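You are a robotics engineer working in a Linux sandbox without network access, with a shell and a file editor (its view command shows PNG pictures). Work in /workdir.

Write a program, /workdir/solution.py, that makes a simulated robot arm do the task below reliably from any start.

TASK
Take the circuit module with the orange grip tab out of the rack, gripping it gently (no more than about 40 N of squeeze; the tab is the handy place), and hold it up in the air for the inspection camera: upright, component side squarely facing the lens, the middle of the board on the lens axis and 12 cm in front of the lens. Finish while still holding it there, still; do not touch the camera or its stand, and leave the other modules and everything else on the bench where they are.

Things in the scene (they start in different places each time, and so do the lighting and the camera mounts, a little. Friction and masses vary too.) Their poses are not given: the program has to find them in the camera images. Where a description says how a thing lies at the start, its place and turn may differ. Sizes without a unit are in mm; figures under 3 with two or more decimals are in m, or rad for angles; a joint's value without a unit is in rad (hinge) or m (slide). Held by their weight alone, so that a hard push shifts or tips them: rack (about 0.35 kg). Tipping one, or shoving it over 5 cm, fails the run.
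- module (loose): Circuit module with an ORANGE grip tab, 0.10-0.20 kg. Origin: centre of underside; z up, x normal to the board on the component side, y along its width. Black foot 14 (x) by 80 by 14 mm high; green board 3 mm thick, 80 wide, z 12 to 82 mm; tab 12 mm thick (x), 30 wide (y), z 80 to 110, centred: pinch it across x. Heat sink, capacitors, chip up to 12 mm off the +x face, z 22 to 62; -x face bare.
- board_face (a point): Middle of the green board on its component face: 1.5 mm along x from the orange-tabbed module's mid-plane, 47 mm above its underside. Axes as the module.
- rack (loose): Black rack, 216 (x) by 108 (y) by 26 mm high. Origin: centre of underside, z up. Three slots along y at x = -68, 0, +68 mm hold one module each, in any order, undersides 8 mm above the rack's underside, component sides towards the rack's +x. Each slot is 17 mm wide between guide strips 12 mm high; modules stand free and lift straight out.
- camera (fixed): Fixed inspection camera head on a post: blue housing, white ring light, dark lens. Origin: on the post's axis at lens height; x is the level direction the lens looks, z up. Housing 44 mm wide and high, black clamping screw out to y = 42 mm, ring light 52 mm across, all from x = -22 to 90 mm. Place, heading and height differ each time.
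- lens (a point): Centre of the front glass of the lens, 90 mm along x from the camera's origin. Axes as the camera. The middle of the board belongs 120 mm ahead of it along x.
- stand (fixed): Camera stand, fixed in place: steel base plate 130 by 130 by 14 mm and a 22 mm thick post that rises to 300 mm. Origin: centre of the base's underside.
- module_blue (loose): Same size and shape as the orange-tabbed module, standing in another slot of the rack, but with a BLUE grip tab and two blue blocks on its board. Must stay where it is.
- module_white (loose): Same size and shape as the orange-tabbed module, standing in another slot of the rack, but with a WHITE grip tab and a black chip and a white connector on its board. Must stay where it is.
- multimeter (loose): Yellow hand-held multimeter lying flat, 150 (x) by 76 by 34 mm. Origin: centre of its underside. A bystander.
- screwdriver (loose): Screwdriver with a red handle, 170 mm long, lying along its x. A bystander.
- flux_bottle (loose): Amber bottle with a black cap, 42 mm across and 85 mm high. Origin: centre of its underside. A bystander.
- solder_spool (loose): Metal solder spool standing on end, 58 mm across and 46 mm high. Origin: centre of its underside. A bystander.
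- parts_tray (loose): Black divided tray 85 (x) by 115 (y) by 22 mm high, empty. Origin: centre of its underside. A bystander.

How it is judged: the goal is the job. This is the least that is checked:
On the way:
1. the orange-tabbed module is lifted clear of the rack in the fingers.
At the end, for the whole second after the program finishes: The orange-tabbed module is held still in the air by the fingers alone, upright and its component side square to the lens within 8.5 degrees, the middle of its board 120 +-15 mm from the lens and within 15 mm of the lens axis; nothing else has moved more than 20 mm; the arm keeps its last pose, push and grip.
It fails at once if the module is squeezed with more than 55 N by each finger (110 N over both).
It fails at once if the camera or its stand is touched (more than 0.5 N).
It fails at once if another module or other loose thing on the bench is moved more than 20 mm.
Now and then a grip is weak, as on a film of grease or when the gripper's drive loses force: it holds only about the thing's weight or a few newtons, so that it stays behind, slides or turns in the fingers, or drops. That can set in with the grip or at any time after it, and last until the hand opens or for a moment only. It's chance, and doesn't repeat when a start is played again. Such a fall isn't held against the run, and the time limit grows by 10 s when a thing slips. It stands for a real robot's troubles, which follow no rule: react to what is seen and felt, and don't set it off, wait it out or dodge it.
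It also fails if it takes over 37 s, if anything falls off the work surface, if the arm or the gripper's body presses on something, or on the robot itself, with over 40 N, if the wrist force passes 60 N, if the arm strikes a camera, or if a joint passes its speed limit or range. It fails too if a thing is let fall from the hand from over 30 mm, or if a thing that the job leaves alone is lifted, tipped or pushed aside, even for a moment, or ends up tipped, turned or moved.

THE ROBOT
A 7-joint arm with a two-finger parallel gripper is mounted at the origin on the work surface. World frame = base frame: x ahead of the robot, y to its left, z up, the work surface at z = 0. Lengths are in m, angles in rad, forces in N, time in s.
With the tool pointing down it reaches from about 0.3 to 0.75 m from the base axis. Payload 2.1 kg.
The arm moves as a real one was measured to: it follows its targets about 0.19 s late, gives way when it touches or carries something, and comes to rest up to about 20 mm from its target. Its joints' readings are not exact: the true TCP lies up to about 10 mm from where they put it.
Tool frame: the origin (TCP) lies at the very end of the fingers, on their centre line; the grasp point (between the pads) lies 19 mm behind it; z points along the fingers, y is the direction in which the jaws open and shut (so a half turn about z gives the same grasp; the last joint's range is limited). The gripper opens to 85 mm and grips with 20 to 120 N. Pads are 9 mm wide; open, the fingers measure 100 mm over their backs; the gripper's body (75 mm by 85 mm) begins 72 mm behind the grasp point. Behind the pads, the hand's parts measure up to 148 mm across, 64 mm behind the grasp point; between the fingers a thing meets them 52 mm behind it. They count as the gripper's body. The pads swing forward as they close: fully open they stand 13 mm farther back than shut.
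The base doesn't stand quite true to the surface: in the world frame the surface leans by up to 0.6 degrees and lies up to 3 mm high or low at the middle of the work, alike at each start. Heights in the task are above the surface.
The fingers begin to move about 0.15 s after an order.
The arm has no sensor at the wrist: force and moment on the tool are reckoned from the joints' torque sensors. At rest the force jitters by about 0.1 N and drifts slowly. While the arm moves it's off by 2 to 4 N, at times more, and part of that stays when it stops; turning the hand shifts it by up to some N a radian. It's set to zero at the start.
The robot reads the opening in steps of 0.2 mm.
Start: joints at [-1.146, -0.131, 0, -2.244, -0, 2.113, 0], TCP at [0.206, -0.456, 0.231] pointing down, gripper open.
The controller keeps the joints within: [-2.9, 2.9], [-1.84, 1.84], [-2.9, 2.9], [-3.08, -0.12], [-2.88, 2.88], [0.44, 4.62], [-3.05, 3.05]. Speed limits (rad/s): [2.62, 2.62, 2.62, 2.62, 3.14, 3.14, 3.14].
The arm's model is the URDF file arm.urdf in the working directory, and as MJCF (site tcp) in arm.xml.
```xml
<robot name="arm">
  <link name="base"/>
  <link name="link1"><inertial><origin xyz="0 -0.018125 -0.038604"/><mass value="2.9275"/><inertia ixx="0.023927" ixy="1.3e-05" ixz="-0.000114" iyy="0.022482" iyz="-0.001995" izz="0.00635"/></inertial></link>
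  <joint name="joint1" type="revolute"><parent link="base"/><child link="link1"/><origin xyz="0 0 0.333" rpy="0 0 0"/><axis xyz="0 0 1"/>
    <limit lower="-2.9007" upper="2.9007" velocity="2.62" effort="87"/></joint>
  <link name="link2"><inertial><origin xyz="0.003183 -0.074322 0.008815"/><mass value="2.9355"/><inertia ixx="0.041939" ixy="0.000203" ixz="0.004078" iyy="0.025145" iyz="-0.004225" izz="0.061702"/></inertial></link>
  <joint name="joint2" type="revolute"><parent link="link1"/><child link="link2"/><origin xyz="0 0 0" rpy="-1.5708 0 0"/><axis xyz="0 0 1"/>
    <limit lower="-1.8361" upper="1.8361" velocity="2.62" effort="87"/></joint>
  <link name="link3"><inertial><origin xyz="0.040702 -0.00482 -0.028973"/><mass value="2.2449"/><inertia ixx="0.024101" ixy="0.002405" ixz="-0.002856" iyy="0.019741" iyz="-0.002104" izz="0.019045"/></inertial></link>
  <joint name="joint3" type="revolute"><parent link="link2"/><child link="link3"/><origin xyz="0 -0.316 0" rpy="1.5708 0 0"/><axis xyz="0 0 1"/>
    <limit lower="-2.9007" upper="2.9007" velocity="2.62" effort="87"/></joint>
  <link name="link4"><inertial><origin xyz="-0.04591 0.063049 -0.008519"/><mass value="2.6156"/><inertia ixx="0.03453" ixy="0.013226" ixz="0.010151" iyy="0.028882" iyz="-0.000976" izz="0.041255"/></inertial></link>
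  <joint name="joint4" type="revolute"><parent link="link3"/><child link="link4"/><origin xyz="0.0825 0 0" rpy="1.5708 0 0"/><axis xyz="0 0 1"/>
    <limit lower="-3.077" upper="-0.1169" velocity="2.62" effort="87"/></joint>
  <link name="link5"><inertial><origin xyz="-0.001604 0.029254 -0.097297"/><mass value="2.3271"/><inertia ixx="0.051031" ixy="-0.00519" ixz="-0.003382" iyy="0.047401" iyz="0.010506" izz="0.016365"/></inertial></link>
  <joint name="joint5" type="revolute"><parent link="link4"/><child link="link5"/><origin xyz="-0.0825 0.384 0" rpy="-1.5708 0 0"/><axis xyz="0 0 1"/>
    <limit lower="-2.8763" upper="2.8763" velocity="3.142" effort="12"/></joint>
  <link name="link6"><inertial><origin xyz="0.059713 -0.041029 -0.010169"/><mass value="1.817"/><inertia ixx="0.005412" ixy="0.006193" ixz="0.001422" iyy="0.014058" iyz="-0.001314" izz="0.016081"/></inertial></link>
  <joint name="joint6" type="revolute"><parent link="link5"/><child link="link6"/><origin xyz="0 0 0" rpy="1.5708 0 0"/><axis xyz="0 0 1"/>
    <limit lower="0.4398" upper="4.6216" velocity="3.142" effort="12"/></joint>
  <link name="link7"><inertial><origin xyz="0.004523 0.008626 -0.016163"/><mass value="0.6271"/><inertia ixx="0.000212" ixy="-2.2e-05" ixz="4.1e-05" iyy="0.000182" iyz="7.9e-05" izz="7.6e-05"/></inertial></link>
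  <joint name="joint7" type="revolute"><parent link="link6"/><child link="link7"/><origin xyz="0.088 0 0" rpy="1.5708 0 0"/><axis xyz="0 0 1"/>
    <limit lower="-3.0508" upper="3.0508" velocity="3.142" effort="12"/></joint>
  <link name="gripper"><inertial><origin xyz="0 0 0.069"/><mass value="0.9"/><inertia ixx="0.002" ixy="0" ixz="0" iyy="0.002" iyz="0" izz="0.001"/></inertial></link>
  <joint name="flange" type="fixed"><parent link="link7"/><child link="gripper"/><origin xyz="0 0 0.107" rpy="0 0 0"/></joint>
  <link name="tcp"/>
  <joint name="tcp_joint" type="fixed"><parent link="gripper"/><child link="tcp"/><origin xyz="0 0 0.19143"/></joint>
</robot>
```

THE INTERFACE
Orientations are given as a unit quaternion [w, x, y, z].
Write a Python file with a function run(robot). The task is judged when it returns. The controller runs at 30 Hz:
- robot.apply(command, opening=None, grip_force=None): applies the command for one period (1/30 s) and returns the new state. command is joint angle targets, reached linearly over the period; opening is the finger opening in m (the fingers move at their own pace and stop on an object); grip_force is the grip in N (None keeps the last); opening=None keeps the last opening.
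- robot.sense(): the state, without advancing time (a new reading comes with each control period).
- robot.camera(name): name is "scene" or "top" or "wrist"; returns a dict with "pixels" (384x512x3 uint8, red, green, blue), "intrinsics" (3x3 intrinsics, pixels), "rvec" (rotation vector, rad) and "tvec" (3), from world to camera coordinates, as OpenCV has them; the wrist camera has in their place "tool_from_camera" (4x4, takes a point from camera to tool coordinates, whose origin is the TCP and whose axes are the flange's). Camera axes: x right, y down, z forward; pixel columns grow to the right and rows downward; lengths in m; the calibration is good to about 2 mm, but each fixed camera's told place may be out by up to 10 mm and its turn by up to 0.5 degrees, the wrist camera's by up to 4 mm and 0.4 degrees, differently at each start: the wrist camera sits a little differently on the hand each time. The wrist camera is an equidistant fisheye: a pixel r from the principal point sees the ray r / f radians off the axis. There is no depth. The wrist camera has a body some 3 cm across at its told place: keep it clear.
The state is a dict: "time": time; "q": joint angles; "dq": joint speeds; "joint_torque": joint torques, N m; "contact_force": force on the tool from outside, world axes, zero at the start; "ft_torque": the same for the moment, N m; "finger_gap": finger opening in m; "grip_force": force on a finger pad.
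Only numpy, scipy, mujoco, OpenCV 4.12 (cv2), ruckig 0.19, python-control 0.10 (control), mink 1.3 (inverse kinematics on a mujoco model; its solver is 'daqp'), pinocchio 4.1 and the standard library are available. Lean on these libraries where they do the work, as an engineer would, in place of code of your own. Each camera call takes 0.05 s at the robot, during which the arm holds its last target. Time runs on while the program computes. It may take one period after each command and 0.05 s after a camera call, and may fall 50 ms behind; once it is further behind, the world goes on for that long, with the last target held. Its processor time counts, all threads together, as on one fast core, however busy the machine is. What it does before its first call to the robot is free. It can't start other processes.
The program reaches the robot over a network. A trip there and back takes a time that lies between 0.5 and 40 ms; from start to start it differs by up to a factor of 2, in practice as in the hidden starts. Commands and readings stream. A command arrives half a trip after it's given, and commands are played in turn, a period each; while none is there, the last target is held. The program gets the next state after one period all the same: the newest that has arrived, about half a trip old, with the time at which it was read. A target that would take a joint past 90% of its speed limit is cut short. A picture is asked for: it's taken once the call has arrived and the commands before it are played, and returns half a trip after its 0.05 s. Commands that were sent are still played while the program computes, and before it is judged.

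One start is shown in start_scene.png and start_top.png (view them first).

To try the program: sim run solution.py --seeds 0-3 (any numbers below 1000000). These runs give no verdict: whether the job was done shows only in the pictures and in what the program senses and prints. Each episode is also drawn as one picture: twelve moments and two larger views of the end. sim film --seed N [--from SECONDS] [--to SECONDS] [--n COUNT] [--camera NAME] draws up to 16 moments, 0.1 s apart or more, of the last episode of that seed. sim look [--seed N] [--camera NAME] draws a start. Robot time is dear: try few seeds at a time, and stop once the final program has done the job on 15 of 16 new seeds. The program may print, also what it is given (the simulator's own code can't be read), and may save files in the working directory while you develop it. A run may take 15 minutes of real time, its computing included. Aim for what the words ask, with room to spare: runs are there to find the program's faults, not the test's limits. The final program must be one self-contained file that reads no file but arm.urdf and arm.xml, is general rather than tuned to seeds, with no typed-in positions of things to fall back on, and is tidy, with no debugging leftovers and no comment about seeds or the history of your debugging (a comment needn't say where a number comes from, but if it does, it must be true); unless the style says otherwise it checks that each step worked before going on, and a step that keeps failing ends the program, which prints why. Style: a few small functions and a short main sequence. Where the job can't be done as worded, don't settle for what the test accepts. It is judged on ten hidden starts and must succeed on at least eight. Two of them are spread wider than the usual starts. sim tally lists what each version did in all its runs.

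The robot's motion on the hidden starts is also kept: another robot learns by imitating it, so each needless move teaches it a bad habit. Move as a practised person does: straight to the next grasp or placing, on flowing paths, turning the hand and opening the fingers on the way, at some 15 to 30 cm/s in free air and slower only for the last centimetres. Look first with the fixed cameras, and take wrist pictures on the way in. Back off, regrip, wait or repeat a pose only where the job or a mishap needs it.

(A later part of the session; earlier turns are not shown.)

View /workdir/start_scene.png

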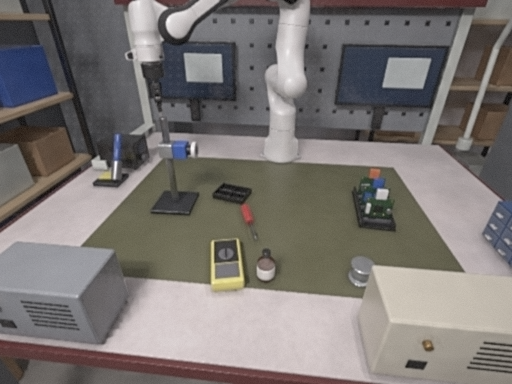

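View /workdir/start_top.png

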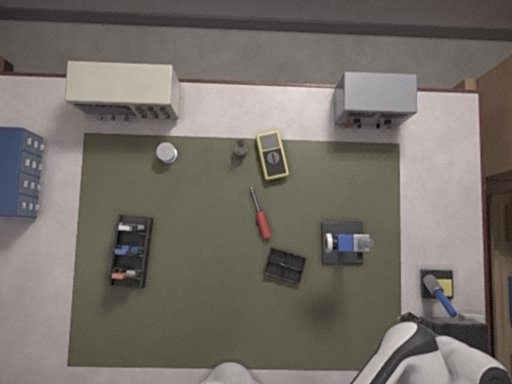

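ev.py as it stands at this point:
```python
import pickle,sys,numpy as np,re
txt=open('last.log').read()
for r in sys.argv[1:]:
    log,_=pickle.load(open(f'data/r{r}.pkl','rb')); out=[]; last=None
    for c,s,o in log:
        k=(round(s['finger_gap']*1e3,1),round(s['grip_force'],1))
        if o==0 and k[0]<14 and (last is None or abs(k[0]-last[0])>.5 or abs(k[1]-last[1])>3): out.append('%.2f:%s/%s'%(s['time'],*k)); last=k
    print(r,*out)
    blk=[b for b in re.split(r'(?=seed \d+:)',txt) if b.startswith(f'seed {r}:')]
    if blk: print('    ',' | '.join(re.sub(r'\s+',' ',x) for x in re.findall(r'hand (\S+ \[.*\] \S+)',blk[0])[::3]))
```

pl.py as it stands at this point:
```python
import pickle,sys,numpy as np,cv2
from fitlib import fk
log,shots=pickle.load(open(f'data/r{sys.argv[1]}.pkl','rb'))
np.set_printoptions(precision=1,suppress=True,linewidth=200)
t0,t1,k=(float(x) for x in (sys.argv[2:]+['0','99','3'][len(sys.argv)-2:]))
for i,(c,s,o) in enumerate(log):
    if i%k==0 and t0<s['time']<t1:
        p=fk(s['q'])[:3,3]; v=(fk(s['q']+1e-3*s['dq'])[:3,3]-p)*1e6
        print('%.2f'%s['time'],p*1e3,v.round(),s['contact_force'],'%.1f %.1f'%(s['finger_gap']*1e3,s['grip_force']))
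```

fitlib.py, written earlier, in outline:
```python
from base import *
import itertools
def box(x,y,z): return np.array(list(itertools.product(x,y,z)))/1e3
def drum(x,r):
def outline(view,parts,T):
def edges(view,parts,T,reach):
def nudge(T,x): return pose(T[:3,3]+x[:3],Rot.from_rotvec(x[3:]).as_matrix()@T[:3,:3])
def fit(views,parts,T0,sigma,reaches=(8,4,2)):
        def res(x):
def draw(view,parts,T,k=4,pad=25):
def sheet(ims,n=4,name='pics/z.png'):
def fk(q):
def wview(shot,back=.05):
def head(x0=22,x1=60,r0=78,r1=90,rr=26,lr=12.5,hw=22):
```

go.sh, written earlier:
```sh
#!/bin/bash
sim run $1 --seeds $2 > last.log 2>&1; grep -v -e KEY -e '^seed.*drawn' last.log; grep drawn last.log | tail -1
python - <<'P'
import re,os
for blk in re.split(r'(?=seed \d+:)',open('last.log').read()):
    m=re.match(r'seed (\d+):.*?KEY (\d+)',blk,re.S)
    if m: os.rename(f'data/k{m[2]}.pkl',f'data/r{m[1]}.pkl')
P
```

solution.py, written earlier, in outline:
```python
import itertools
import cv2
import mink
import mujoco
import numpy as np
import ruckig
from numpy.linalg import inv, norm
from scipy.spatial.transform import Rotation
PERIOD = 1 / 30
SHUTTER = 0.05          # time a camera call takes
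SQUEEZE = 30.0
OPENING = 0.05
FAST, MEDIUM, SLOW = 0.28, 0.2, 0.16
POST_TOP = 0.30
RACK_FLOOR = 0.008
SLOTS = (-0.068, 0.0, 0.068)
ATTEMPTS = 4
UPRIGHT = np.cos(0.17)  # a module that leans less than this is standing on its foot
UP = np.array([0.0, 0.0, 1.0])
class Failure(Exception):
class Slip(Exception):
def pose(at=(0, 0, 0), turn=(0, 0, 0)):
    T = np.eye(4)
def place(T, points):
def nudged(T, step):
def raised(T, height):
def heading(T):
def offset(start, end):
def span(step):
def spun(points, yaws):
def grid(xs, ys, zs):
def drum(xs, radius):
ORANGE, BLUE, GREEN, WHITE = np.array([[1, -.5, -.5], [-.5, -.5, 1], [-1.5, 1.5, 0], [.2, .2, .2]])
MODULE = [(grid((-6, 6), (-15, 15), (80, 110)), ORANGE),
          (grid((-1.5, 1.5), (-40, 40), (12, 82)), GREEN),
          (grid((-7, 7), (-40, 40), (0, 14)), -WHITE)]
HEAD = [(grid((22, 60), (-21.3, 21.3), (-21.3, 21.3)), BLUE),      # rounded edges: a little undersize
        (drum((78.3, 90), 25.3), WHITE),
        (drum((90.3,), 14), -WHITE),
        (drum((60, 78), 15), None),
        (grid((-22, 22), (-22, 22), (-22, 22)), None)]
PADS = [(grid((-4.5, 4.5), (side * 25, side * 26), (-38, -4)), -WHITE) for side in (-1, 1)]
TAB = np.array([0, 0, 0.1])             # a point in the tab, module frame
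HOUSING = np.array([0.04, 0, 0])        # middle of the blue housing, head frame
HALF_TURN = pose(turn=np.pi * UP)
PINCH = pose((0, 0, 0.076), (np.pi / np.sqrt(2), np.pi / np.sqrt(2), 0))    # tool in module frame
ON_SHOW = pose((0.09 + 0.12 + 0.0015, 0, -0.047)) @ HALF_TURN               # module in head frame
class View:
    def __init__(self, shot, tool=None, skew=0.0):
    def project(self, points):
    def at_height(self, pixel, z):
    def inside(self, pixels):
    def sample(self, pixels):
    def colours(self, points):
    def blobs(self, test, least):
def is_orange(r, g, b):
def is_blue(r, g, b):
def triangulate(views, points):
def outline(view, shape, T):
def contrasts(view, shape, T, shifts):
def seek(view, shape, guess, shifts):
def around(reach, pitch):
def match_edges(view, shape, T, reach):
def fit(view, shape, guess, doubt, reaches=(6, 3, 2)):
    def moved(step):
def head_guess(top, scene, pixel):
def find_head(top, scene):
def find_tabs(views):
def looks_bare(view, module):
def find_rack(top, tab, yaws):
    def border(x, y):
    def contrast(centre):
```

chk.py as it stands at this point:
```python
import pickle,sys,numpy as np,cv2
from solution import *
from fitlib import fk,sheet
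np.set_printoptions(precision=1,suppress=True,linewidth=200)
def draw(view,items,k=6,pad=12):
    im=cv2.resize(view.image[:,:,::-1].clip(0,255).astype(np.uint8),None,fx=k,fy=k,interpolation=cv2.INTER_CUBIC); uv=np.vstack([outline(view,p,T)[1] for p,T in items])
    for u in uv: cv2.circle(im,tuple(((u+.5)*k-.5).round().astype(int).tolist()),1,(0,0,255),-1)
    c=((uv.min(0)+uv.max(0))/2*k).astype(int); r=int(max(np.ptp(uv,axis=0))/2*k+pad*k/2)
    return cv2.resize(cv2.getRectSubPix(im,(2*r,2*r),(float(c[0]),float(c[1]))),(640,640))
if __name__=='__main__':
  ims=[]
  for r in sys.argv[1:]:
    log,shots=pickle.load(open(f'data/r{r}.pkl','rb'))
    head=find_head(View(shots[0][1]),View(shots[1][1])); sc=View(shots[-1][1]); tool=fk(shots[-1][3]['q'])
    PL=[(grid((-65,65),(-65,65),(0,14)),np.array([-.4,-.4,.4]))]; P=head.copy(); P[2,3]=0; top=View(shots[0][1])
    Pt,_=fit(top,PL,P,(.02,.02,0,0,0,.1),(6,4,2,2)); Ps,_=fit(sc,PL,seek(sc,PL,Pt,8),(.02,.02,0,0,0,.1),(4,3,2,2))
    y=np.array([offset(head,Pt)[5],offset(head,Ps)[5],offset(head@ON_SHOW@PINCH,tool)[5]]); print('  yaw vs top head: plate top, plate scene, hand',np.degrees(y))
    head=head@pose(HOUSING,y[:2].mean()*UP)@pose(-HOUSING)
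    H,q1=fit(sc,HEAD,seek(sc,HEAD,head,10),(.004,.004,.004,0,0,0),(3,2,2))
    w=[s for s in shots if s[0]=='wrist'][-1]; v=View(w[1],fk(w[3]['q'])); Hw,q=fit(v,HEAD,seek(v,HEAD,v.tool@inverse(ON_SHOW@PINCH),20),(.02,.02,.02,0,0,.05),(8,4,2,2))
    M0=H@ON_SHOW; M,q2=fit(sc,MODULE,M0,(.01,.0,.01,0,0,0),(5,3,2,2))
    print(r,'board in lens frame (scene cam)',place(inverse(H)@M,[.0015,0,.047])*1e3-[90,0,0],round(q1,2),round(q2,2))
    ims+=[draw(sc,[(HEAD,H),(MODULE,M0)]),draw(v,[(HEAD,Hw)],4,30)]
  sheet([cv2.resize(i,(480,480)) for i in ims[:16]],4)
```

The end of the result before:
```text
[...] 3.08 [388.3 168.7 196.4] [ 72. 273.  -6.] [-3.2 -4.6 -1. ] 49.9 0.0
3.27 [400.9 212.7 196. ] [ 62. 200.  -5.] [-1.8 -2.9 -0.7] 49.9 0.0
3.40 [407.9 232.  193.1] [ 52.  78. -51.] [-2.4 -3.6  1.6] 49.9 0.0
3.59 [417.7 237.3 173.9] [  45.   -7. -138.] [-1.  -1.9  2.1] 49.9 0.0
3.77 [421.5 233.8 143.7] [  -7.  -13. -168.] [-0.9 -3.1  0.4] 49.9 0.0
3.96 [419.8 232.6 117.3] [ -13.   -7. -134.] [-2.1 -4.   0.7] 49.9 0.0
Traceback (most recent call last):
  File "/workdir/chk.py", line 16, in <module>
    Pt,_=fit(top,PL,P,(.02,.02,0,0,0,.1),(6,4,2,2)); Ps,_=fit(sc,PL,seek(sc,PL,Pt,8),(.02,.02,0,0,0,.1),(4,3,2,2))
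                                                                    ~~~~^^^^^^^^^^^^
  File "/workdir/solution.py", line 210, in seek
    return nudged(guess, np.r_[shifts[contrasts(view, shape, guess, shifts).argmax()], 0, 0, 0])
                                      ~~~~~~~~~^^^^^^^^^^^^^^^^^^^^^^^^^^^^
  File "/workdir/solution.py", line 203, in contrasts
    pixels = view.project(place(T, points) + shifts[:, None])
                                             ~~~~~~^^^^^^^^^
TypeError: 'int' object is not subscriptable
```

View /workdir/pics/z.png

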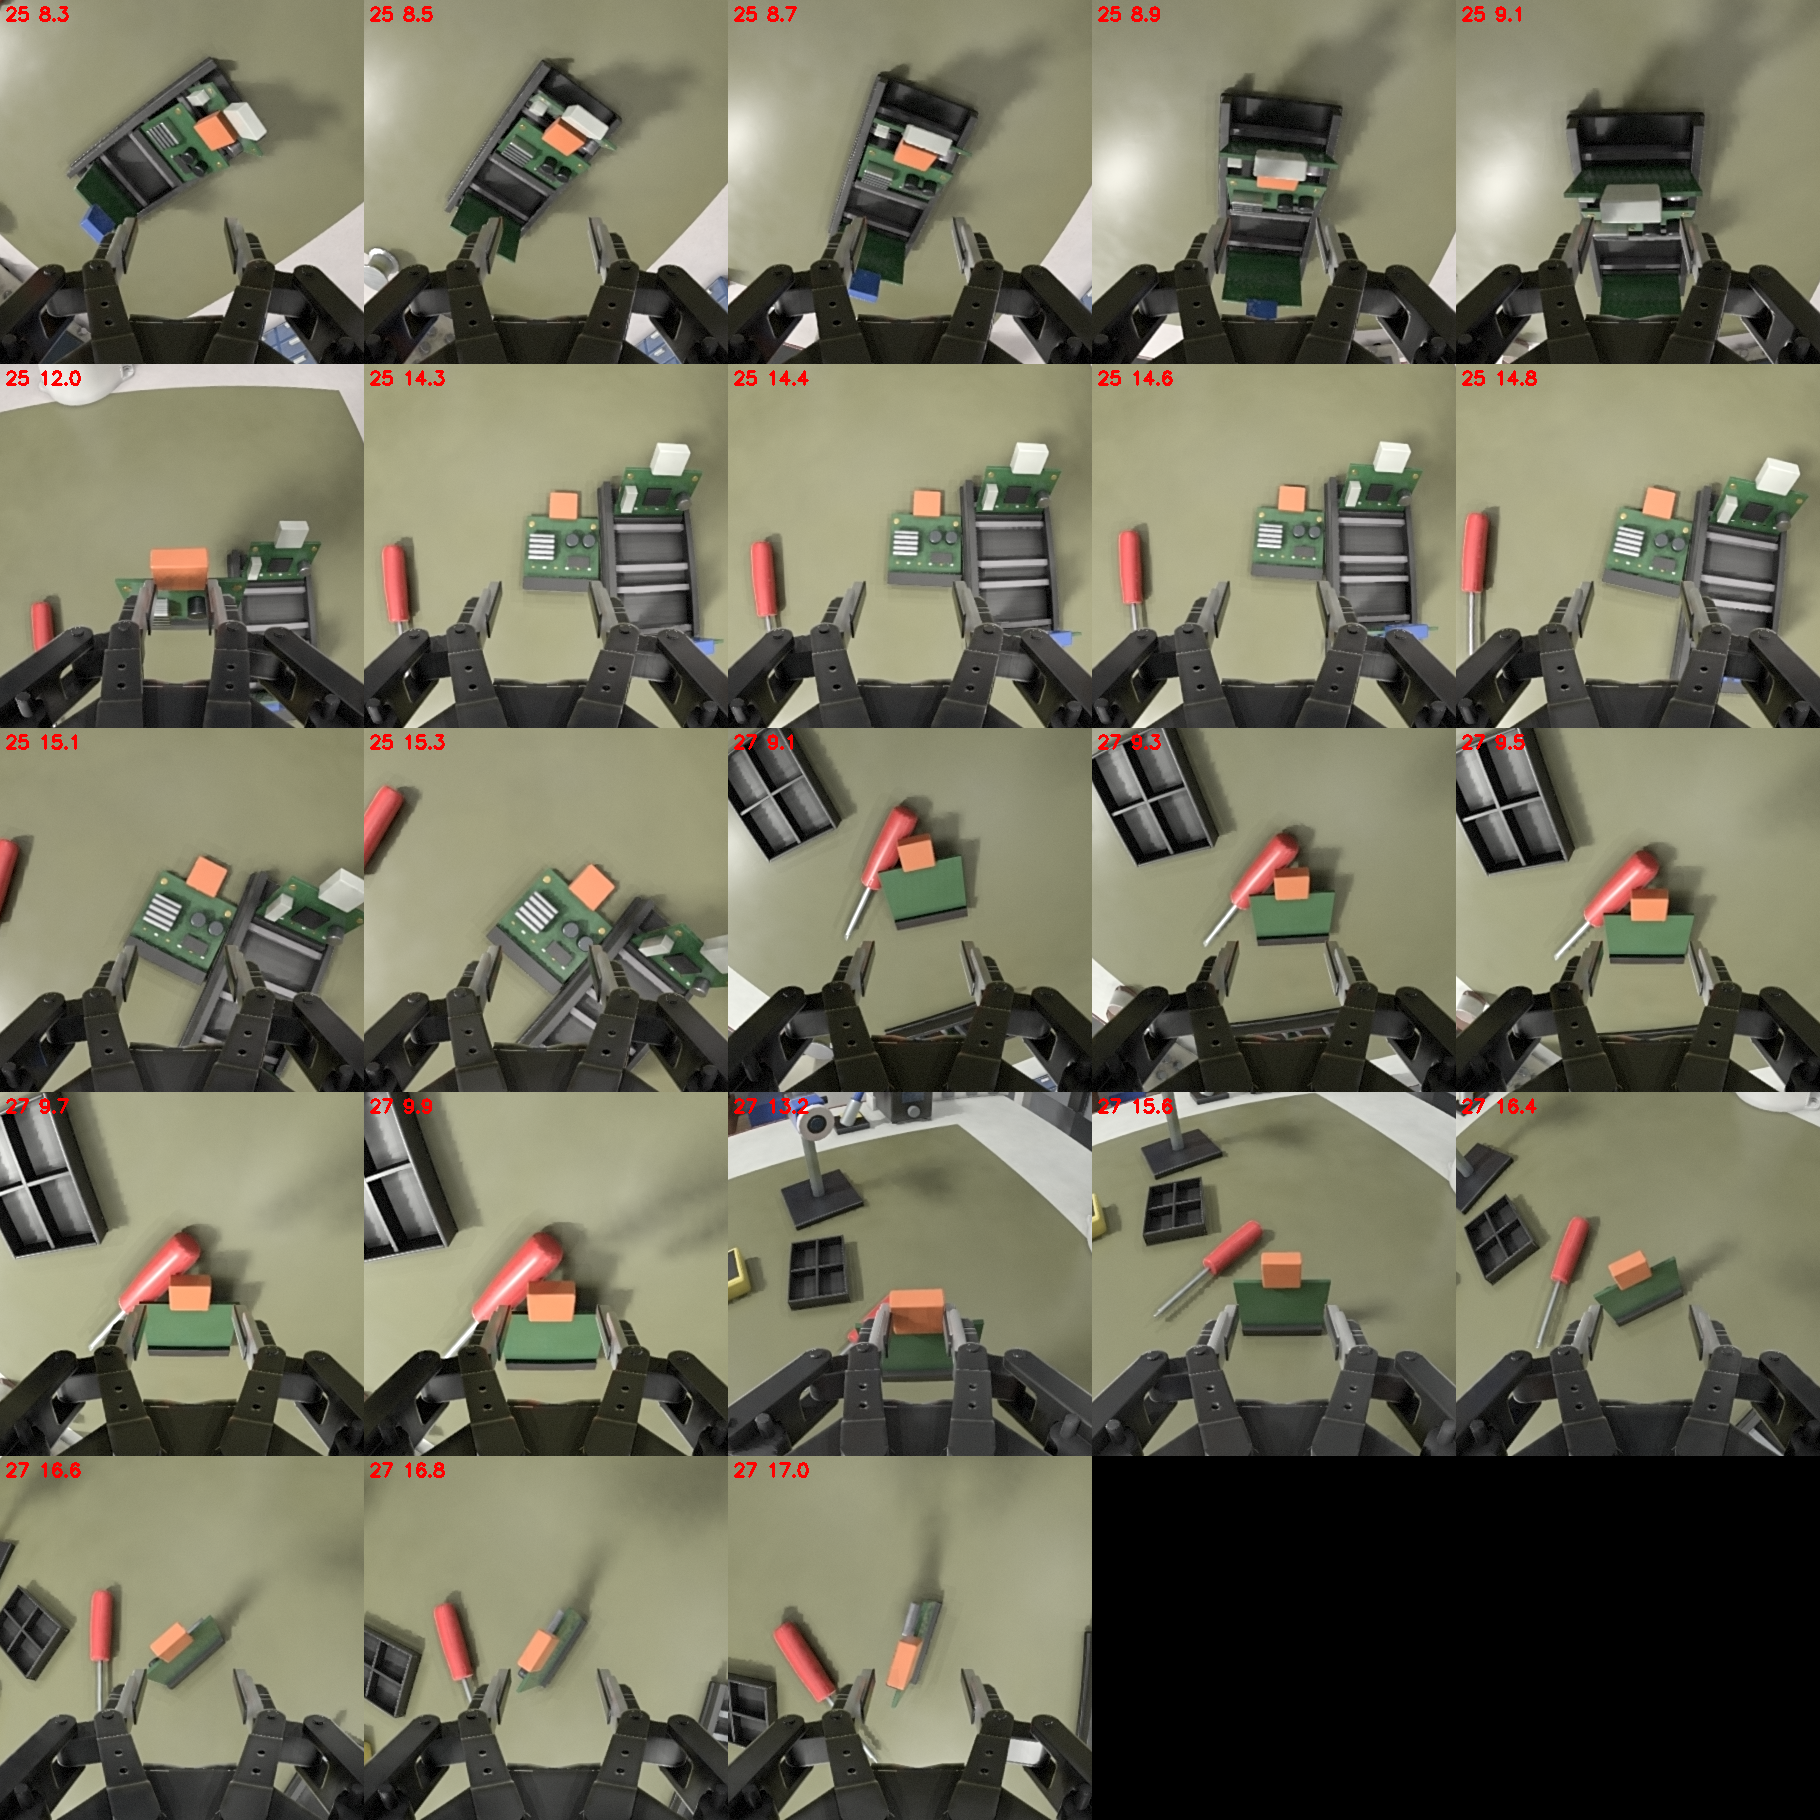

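```bash
cd /workdir; python - <<'E'
s=open('chk.py').read()
s=s.replace("inverse(","inv(").replace("Pt,8)","Pt,around(24,2))").replace("head,10)","head,around(30,2)@sc.pose[:3,:3].T)").replace("PINCH),20)","PINCH),around(20,2))")
s=s.replace("    print(r,'board","    P=np.array([fk(l[1]['q'])[:3,3] for l in log[-30:]]); print('  moved in last second, mm',np.ptp(P,axis=0)*1e3)\n    print(r,'board")
open('chk.py','w').write(s)
E
python chk.py 109 125 128 101 29 26; python ev.py 101 | head -1; python pl.py 125 4.2 8 3
```

View /workdir/pics/z.png

```text
  yaw vs top head: plate top, plate scene, hand [0.6 0.6 0. ]
  moved in last second, mm [0. 0. 0.]
109 board in lens frame (scene cam) [118.6   0.    1. ] 0.66 0.39
  yaw vs top head: plate top, plate scene, hand [-0.2 -0.3 -0.4]
  moved in last second, mm [0. 0. 0.]
125 board in lens frame (scene cam) [118.4  -0.   -0.8] 0.73 0.68
  yaw vs top head: plate top, plate scene, hand [-0.6 -0.8 -0.5]
  moved in last second, mm [0. 0. 0.]
128 board in lens frame (scene cam) [117.9   0.    1.1] 0.63 0.38
  yaw vs top head: plate top, plate scene, hand [-0.6 -0.5 -0.3]
  moved in last second, mm [0. 0. 0.]
101 board in lens frame (scene cam) [117.9  -0.   -1. ] 0.5 0.38
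  yaw vs top head: plate top, plate scene, hand [-1.6 -3.  -0.8]
  moved in last second, mm [0. 0. 0.]
29 board in lens frame (scene cam) [116.1   0.    3.3] 0.77 0.71
  yaw vs top head: plate top, plate scene, hand [-0.2  2.1  1.5]
  moved in last second, mm [0.  0.  0.1]
26 board in lens frame (scene cam) [122.1   0.    1.6] 0.63 0.48
101 5.17:10.9/31.9 5.54:11.5/17.1 5.76:10.7/36.6
4.30 [499.2  83.5  89.8] [19.  6. 10.] [-5.4 -1.5  1.6] 11.0 31.2
4.45 [499.5  83.7  89.8] [ 0. -0. -1.] [-5.3 -1.6  2.4] 11.0 31.5
4.55 [499.6  83.8  90.3] [-2.  2. 15.] [-5.4 -1.9 -0.7] 11.0 31.3
4.71 [499.1  84.   99.4] [-2.  2. 97.] [-4.8 -2.5 -2.5] 11.0 31.3
4.81 [499.   84.2 114.1] [  6.   2. 190.] [-4.7 -1.2 -3.1] 11.0 31.3
4.96 [500.1  84.4 146.6] [  3.   1. 220.] [-4.3 -1.8 -2.4] 11.0 31.3
5.06 [499.7  84.4 167.9] [ -7.  -1. 204.] [-5.5 -1.5 -1.7] 11.0 31.2
5.22 [498.6  84.4 197.6] [ -4.  -1. 160.] [-4.5 -1.9 -2.6] 11.0 31.2
5.32 [497.6  83.6 210.4] [-19. -19.  98.] [-4.5 -0.9 -1.1] 11.0 31.2
5.42 [494.6  79.  218.1] [-38. -77.  60.] [-3.2 -0.3 -1.7] 11.0 31.2
5.57 [485.8  59.5 223.3] [ -79. -169.   16.] [-3.2 -0.8 -1.7] 11.0 31.3
5.67 [475.9  40.4 224. ] [-127. -227.    0.] [-3.2  0.8 -1.5] 11.0 31.3
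5.77 [462.2  16.4 224.1] [-143. -246.    4.] [-3.9  1.3 -1.4] 11.0 31.3
5.92 [440.  -22.4 224.9] [-138. -249.    5.] [-4.9  0.3 -2.4] 11.0 31.2
6.03 [427.2 -45.1 225.4] [-123. -230.    4.] [-3.2  2.  -1.3] 11.0 31.2
6.12 [414.6 -69.6 225.7] [-130. -254.    1.] [-2.7  2.1 -1.4] 11.0 31.2
6.22 [401.1 -95.4 225.7] [-138. -260.    0.] [-3.5  2.  -1.6] 11.0 31.2
6.38 [ 380.3 -133.5  225.8] [-128. -224.    3.] [-2.6  0.7 -2. ] 11.0 31.2
6.53 [ 364.9 -161.8  226.5] [ -81. -148.    5.] [-3.3  0.3 -2.3] 11.0 31.2
6.68 [ 357.1 -179.3  228. ] [-20. -91.  20.] [-2.2  2.7 -1.9] 11.0 31.2
6.78 [ 356.5 -186.8  230.3] [ 13. -53.  27.] [-3.9  1.2 -2.2] 11.0 31.2
6.93 [ 359.5 -190.3  233.3] [13. -7. 10.] [-2.7  1.7 -1.8] 11.0 31.2
7.09 [ 359.4 -190.9  233.3] [-4. -8. -3.] [-2.6  2.2 -2.5] 11.0 31.2
7.19 [ 358.9 -191.6  233. ] [-4. -5. -3.] [-2.1  2.7 -1.7] 11.0 31.2
7.29 [ 358.7 -191.9  232.7] [-1. -1. -2.] [-1.8  2.7 -2. ] 11.0 31.2
7.44 [ 358.6 -191.9  232.6] [ 0. -0.  0.] [-2.   2.9 -2.2] 11.0 31.2
7.54 [ 358.6 -191.9  232.6] [-0.  0. -0.] [-2.1  2.6 -2. ] 11.0 31.2
7.64 [ 358.6 -191.9  232.6] [-0. -0. -0.] [-2.2  2.8 -2.1] 11.0 31.2
7.74 [ 358.6 -191.9  232.6] [ 1. -0.  0.] [-2.   2.8 -2.3] 11.0 31.2
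7.84 [ 358.6 -191.9  232.6] [ 0. -0.  0.] [-2.1  2.7 -2.2] 11.0 31.2
7.94 [ 358.6 -191.9  232.6] [ 0. -0.  0.] [-2.1  2.8 -2.1] 11.0 31.2
```

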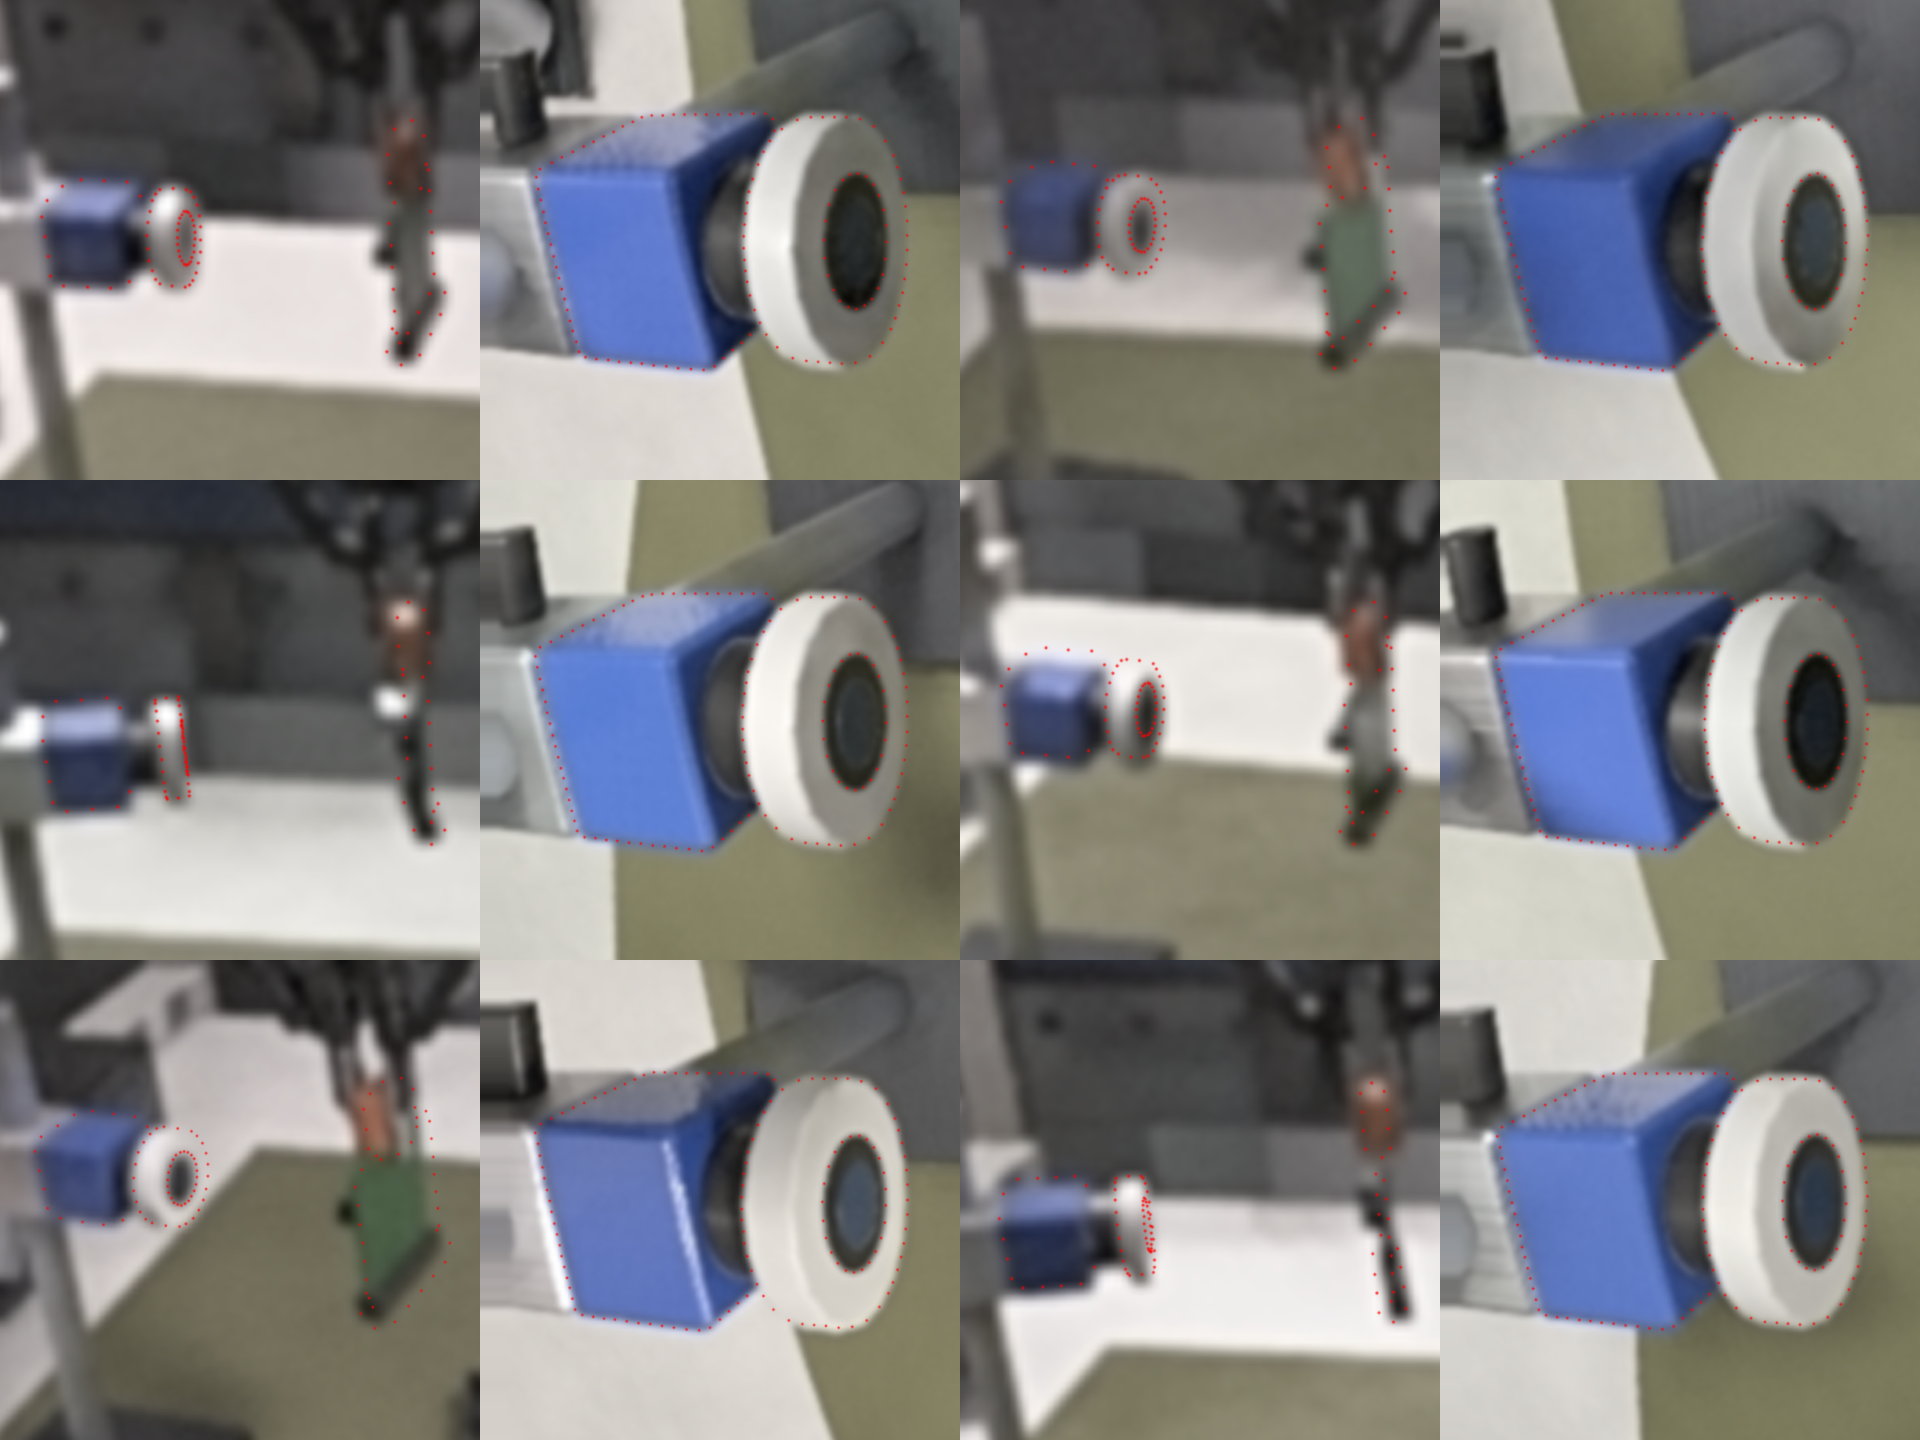

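```bash
cd /workdir; ./go.sh w_c.py 28,31; sim run solution.py --seeds 5000-5007 > f1.log; grep -v -e printed -e drawn f1.log
```

```text
seed 28: ran (15.55 s, 0.09 s of it while the program computed)
  peaks (forces smoothed over 0.04 s; joint_speed as a share of its limit): {'wrist_N': 3.44, 'joint_speed': 0.31}
  printed:
    Gripping again: the module is sliding out of the fingers.
    Gripping again: the fingers have lost their force.
    Holding the module 2.3 mm and 0.5 degrees from its place, with 31 N.
seed 31: ran (9.87 s, 0.3 s of it while the program computed)
  peaks (forces smoothed over 0.04 s; joint_speed as a share of its limit): {'wrist_N': 3.52, 'joint_speed': 0.29}
  printed:
    >>> weak at 5.77
    Gripping again: the fingers have lost their force.
    Stopped: the dropped module cannot be made out.
2 run
seed 31 drawn, picture: /workdir/pics/film_103_31.png
seed 5000: ran (10.27 s)
  peaks (forces smoothed over 0.04 s; joint_speed as a share of its limit): {'wrist_N': 2.7, 'joint_speed': 0.32}
    Holding the module 3.4 mm and 0.5 degrees from its place, with 31 N.
seed 5001: ran (8.77 s, 0.07 s of it while the program computed)
  peaks (forces smoothed over 0.04 s; joint_speed as a share of its limit): {'wrist_N': 3.55, 'joint_speed': 0.32}
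    Holding the module 1.1 mm and 0.3 degrees from its place, with 31 N.
seed 5002: ran (9.7 s, 0.06 s of it while the program computed)
  peaks (forces smoothed over 0.04 s; joint_speed as a share of its limit): {'wrist_N': 3.41, 'joint_speed': 0.3}
    Holding the module 3.7 mm and 1.0 degrees from its place, with 31 N.
seed 5003: ran (9.92 s)
  peaks (forces smoothed over 0.04 s; joint_speed as a share of its limit): {'wrist_N': 3.21, 'joint_speed': 0.36}
    Holding the module 2.9 mm and 0.3 degrees from its place, with 31 N.
seed 5004: ran (8.67 s)
  peaks (forces smoothed over 0.04 s; joint_speed as a share of its limit): {'wrist_N': 3.04, 'joint_speed': 0.27}
    Holding the module 1.6 mm and 0.2 degrees from its place, with 31 N.
seed 5005: ran (9.24 s)
  peaks (forces smoothed over 0.04 s; joint_speed as a share of its limit): {'wrist_N': 2.62, 'joint_speed': 0.29}
    Holding the module 2.1 mm and 0.1 degrees from its place, with 32 N.
seed 5006: ran (8.82 s)
  peaks (forces smoothed over 0.04 s; joint_speed as a share of its limit): {'wrist_N': 2.6, 'joint_speed': 0.3}
    Holding the module 2.7 mm and 0.6 degrees from its place, with 37 N.
seed 5007: ran (9.72 s)
  peaks (forces smoothed over 0.04 s; joint_speed as a share of its limit): {'wrist_N': 3.37, 'joint_speed': 0.36}
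    Holding the module 1.2 mm and 0.3 degrees from its place, with 32 N.
8 run
```

```bash
cd /workdir; python ev.py 28 | head -1; python pl.py 28 4.7 9.5 4; python - <<'E'
import pickle,cv2,numpy as np
sh=pickle.load(open('data/r31.pkl','rb'))[1]; k=[i for i,s in enumerate(sh) if s[0]=='top'][1]
cv2.imwrite('pics/z.png',np.hstack([sh[i][1]['pixels'][:,:,::-1] for i in(k-1,k,k+1)]))
E
```

View /workdir/pics/z.png

```text
28 4.76:11.0/31.4 5.02:11.2/27.3 5.10:11.5/15.5 5.20:11.5/12.2 5.27:11.5/9.1 5.36:5.1/0.0 7.13:11.0/31.6 7.38:11.7/13.5 7.47:11.8/6.1 7.67:11.8/2.9 7.71:11.0/2.8 7.74:3.2/0.0 9.48:11.0/31.5
4.76 [642.3 203.9  88.1] [9. 4. 8.] [-1.1  1.4  1.8] 11.0 31.4
4.95 [642.5 204.   88.2] [-1. -1.  1.] [-0.9  2.1  1.7] 11.0 31.7
5.13 [642.8 204.2  93.5] [ 6.  2. 80.] [-1.3  1.8 -1.7] 11.5 14.5
5.27 [643.3 204.5 111.2] [  6.   3. 193.] [-0.5  2.7 -2.5] 11.5 9.1
5.46 [644.  204.8 153.4] [ -1.   0. 185.] [-1.2  2.   1.5] 0.0 0.0
5.59 [642.9 204.5 164. ] [-13.  -4. -13.] [-0.4  2.6  0.5] 10.9 0.0
5.72 [641.9 204.2 161.6] [ -3.  -0. -10.] [-0.6  1.6  0.5] 30.9 0.0
5.86 [641.8 204.2 161.4] [-1.  1. -0.] [-0.   1.6  0.7] 49.4 0.0
6.09 [641.8 204.2 161.3] [ 1.  0. -4.] [0.3 1.5 1.9] 49.9 0.0
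6.28 [643.  204.6 145.6] [  -5.   -1. -146.] [-0.3  2.6  2.7] 49.9 0.0
6.47 [641.5 204.2 116. ] [  -5.   -2. -161.] [-1.   2.1  2. ] 49.9 0.0
6.60 [641.2 204.2  97.7] [   3.    7. -111.] [-1.   2.1  0.7] 49.9 0.0
6.73 [641.5 205.6  88.5] [  3.  10. -20.] [-0.4  1.8  0.4] 49.9 0.0
6.87 [641.8 206.4  88.3] [0. 0. 1.] [-1.3  2.   1.5] 48.6 0.0
7.00 [641.7 206.4  88.2] [-0. -1. -0.] [-1.   1.8  2. ] 29.1 0.0
7.13 [642.1 206.4  88.3] [ 3. 13.  7.] [-0.3  2.3  2.6] 11.0 31.6
7.32 [642.2 206.3  88.3] [-1. -2. -0.] [-0.5  2.   3.5] 11.0 32.1
7.51 [642.3 206.3  94. ] [ 5.  2. 83.] [-1.4  1.9 -1.1] 11.8 5.7
7.64 [642.6 206.5 112.2] [  5.   3. 198.] [-1.8  0.5 -1.4] 11.8 3.5
7.78 [643.  206.6 140.8] [  3.   2. 203.] [-0.8  2.7 -0.6] 0.3 0.0
7.91 [642.5 206.3 154.9] [-11.  -4.   7.] [-0.1  2.3  0.5] 1.4 0.0
8.04 [641.7 205.8 153.9] [-0. -4. -4.] [-1.2  1.9  0.2] 21.0 0.0
8.18 [641.8 205.6 153.9] [ 2. -1.  3.] [-1.5  2.9  0.3] 41.0 0.0
8.41 [641.8 205.5 153.9] [-0.  0. -1.] [-1.5  3.2 -0.2] 49.9 0.0
8.54 [640.8 205.2 150.8] [-18.  -6. -77.] [0.1 2.3 2.1] 49.9 0.0
8.73 [639.3 204.4 126.1] [  11.   -3. -151.] [-1.5  2.5  2.5] 49.9 0.0
8.92 [641.7 202.8  99.9] [   6.   -9. -119.] [-1.8  1.5  1.5] 49.9 0.0
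9.05 [642.5 203.   88.7] [  5.   3. -44.] [-2.   1.7  0.9] 49.9 0.0
9.18 [642.9 203.4  87.5] [3. 6. 1.] [-1.1  1.1  2. ] 49.9 0.0
9.32 [642.7 204.4  87.5] [-3.  7.  0.] [-2.2  1.2  1. ] 34.1 0.0
9.45 [642.5 205.1  87.5] [-1.  2. -0.] [-1.9  0.8  1.1] 14.1 0.0
```

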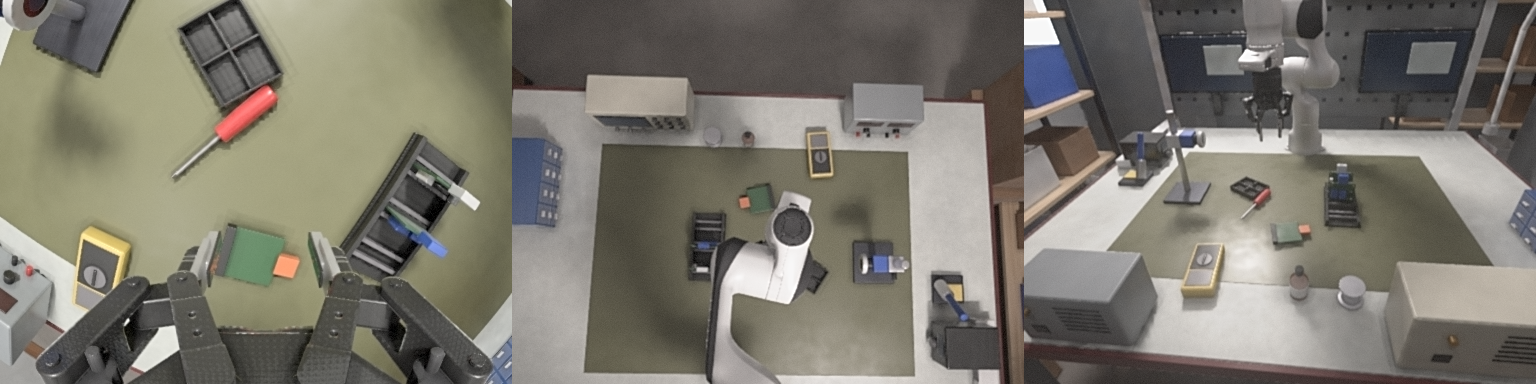

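```bash
cd /workdir; cp solution.py v5.py; cat > t11.py <<'E'
import pickle,solution
from solution import *
from fitlib import fk
np.set_printoptions(precision=3,suppress=True)
def m(view,module):
    shades = np.log(view.colours(place(module, grid((0,), np.linspace(-29, 29, 12), np.linspace(34, 64, 7)))) + 10)
    u=np.median(shades,0); c=shades-shades.mean(1,keepdims=True)
    return np.array([u@GREEN,np.percentile(norm(shades-u,axis=1),90),np.percentile(norm(c-np.median(c,0),axis=1),90)])
for r in(31,29,27,26):
    log,sh=pickle.load(open(f'data/r{r}.pkl','rb')); k=[i for i,s in enumerate(sh) if s[0]=='top'][1]; w=View(sh[k-1][1],fk(sh[k-1][3]['q'])); t,s=View(sh[k][1]),View(sh[k+1][1])
    print(r,find_tabs((w,s,t)),w.tool[:3,3])
    try:
        T=find_fallen(w,t,s,w.tool@inv(PINCH)); d=w.eye-place(T,TAB/2); print('  ',T[:3,0],T[:3,0]@d/norm(d),m(w,T))
        for x in sh[k+2:k+6]:
            v=View(x[1],fk(x[3]['q']-.05*x[3]['dq'])); S=sight_module(v,T)
            if S is not None: d=v.eye-place(S,TAB/2); print('     ',round(S[:3,0]@d/norm(d),2),m(v,S))
    except Failure as e: print(e)
E
python t11.py
```

```text
31 [(array([ 0.422, -0.13 ,  0.022]), np.float64(0.0010828205785015444)), (array([ 0.43 , -0.144,  0.028]), np.float64(0.030039386190479207)), (array([0.58 , 0.009, 0.023]), np.float64(0.005991583953083914)), (array([ 0.569, -0.1  ,  0.123]), np.float64(0.005988840609575575)), (array([ 0.6  ,  0.021, -0.018]), np.float64(0.00025407772240569593)), (array([0.592, 0.015, 0.036]), np.float64(0.006143210316206895))] [ 0.464 -0.097  0.244]
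the dropped module cannot be made out
29 [(array([ 0.467, -0.234,  0.03 ]), np.float64(0.007418831039356735)), (array([ 0.6  , -0.008,  0.006]), np.float64(0.0036827042353736626)), (array([ 0.737, -0.012,  0.12 ]), np.float64(0.02158359011784143)), (array([0.807, 0.024, 0.043]), np.float64(0.00696912531254839)), (array([ 0.605,  0.002, -0.016]), np.float64(0.005727049152171935)), (array([ 0.6  , -0.002,  0.007]), np.float64(0.008198093990467153))] [ 0.558 -0.223  0.242]
   [-0.132 -0.099 -0.986] -0.9713062076484318 [0.238 0.148 0.027]
      -0.87 [0.25  0.156 0.027]
      -0.75 [0.264 0.157 0.032]
      -0.71 [0.256 0.168 0.036]
      -0.72 [0.263 0.155 0.035]
27 [(array([ 0.439, -0.042,  0.011]), np.float64(0.009823870104351975)), (array([ 0.442, -0.046,  0.008]), np.float64(0.006477989794595485)), (array([ 0.445, -0.041,  0.014]), np.float64(0.008328708654310336))] [0.474 0.063 0.22 ]
   [ 0.058 -0.007 -0.998] -0.9984545153200243 [0.33  0.079 0.02 ]
      -0.99 [0.326 0.079 0.019]
      -0.74 [0.422 0.068 0.013]
      -0.59 [0.416 0.056 0.011]
      -0.54 [0.404 0.053 0.011]
26 [(array([0.633, 0.28 , 0.109]), np.float64(0.004748112534302872)), (array([ 0.475, -0.061,  0.007]), np.float64(0.001803626296278491)), (array([0.617, 0.288, 0.097]), np.float64(0.004387809598418292))] [0.602 0.273 0.219]
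   [ 0.945  0.129 -0.301] -0.33875278556101274 [0.397 0.131 0.136]
      -0.35 [0.424 0.142 0.149]
      -0.43 [0.514 0.144 0.024]
      -0.42 [0.491 0.151 0.028]
      -0.42 [0.487 0.126 0.022]
```

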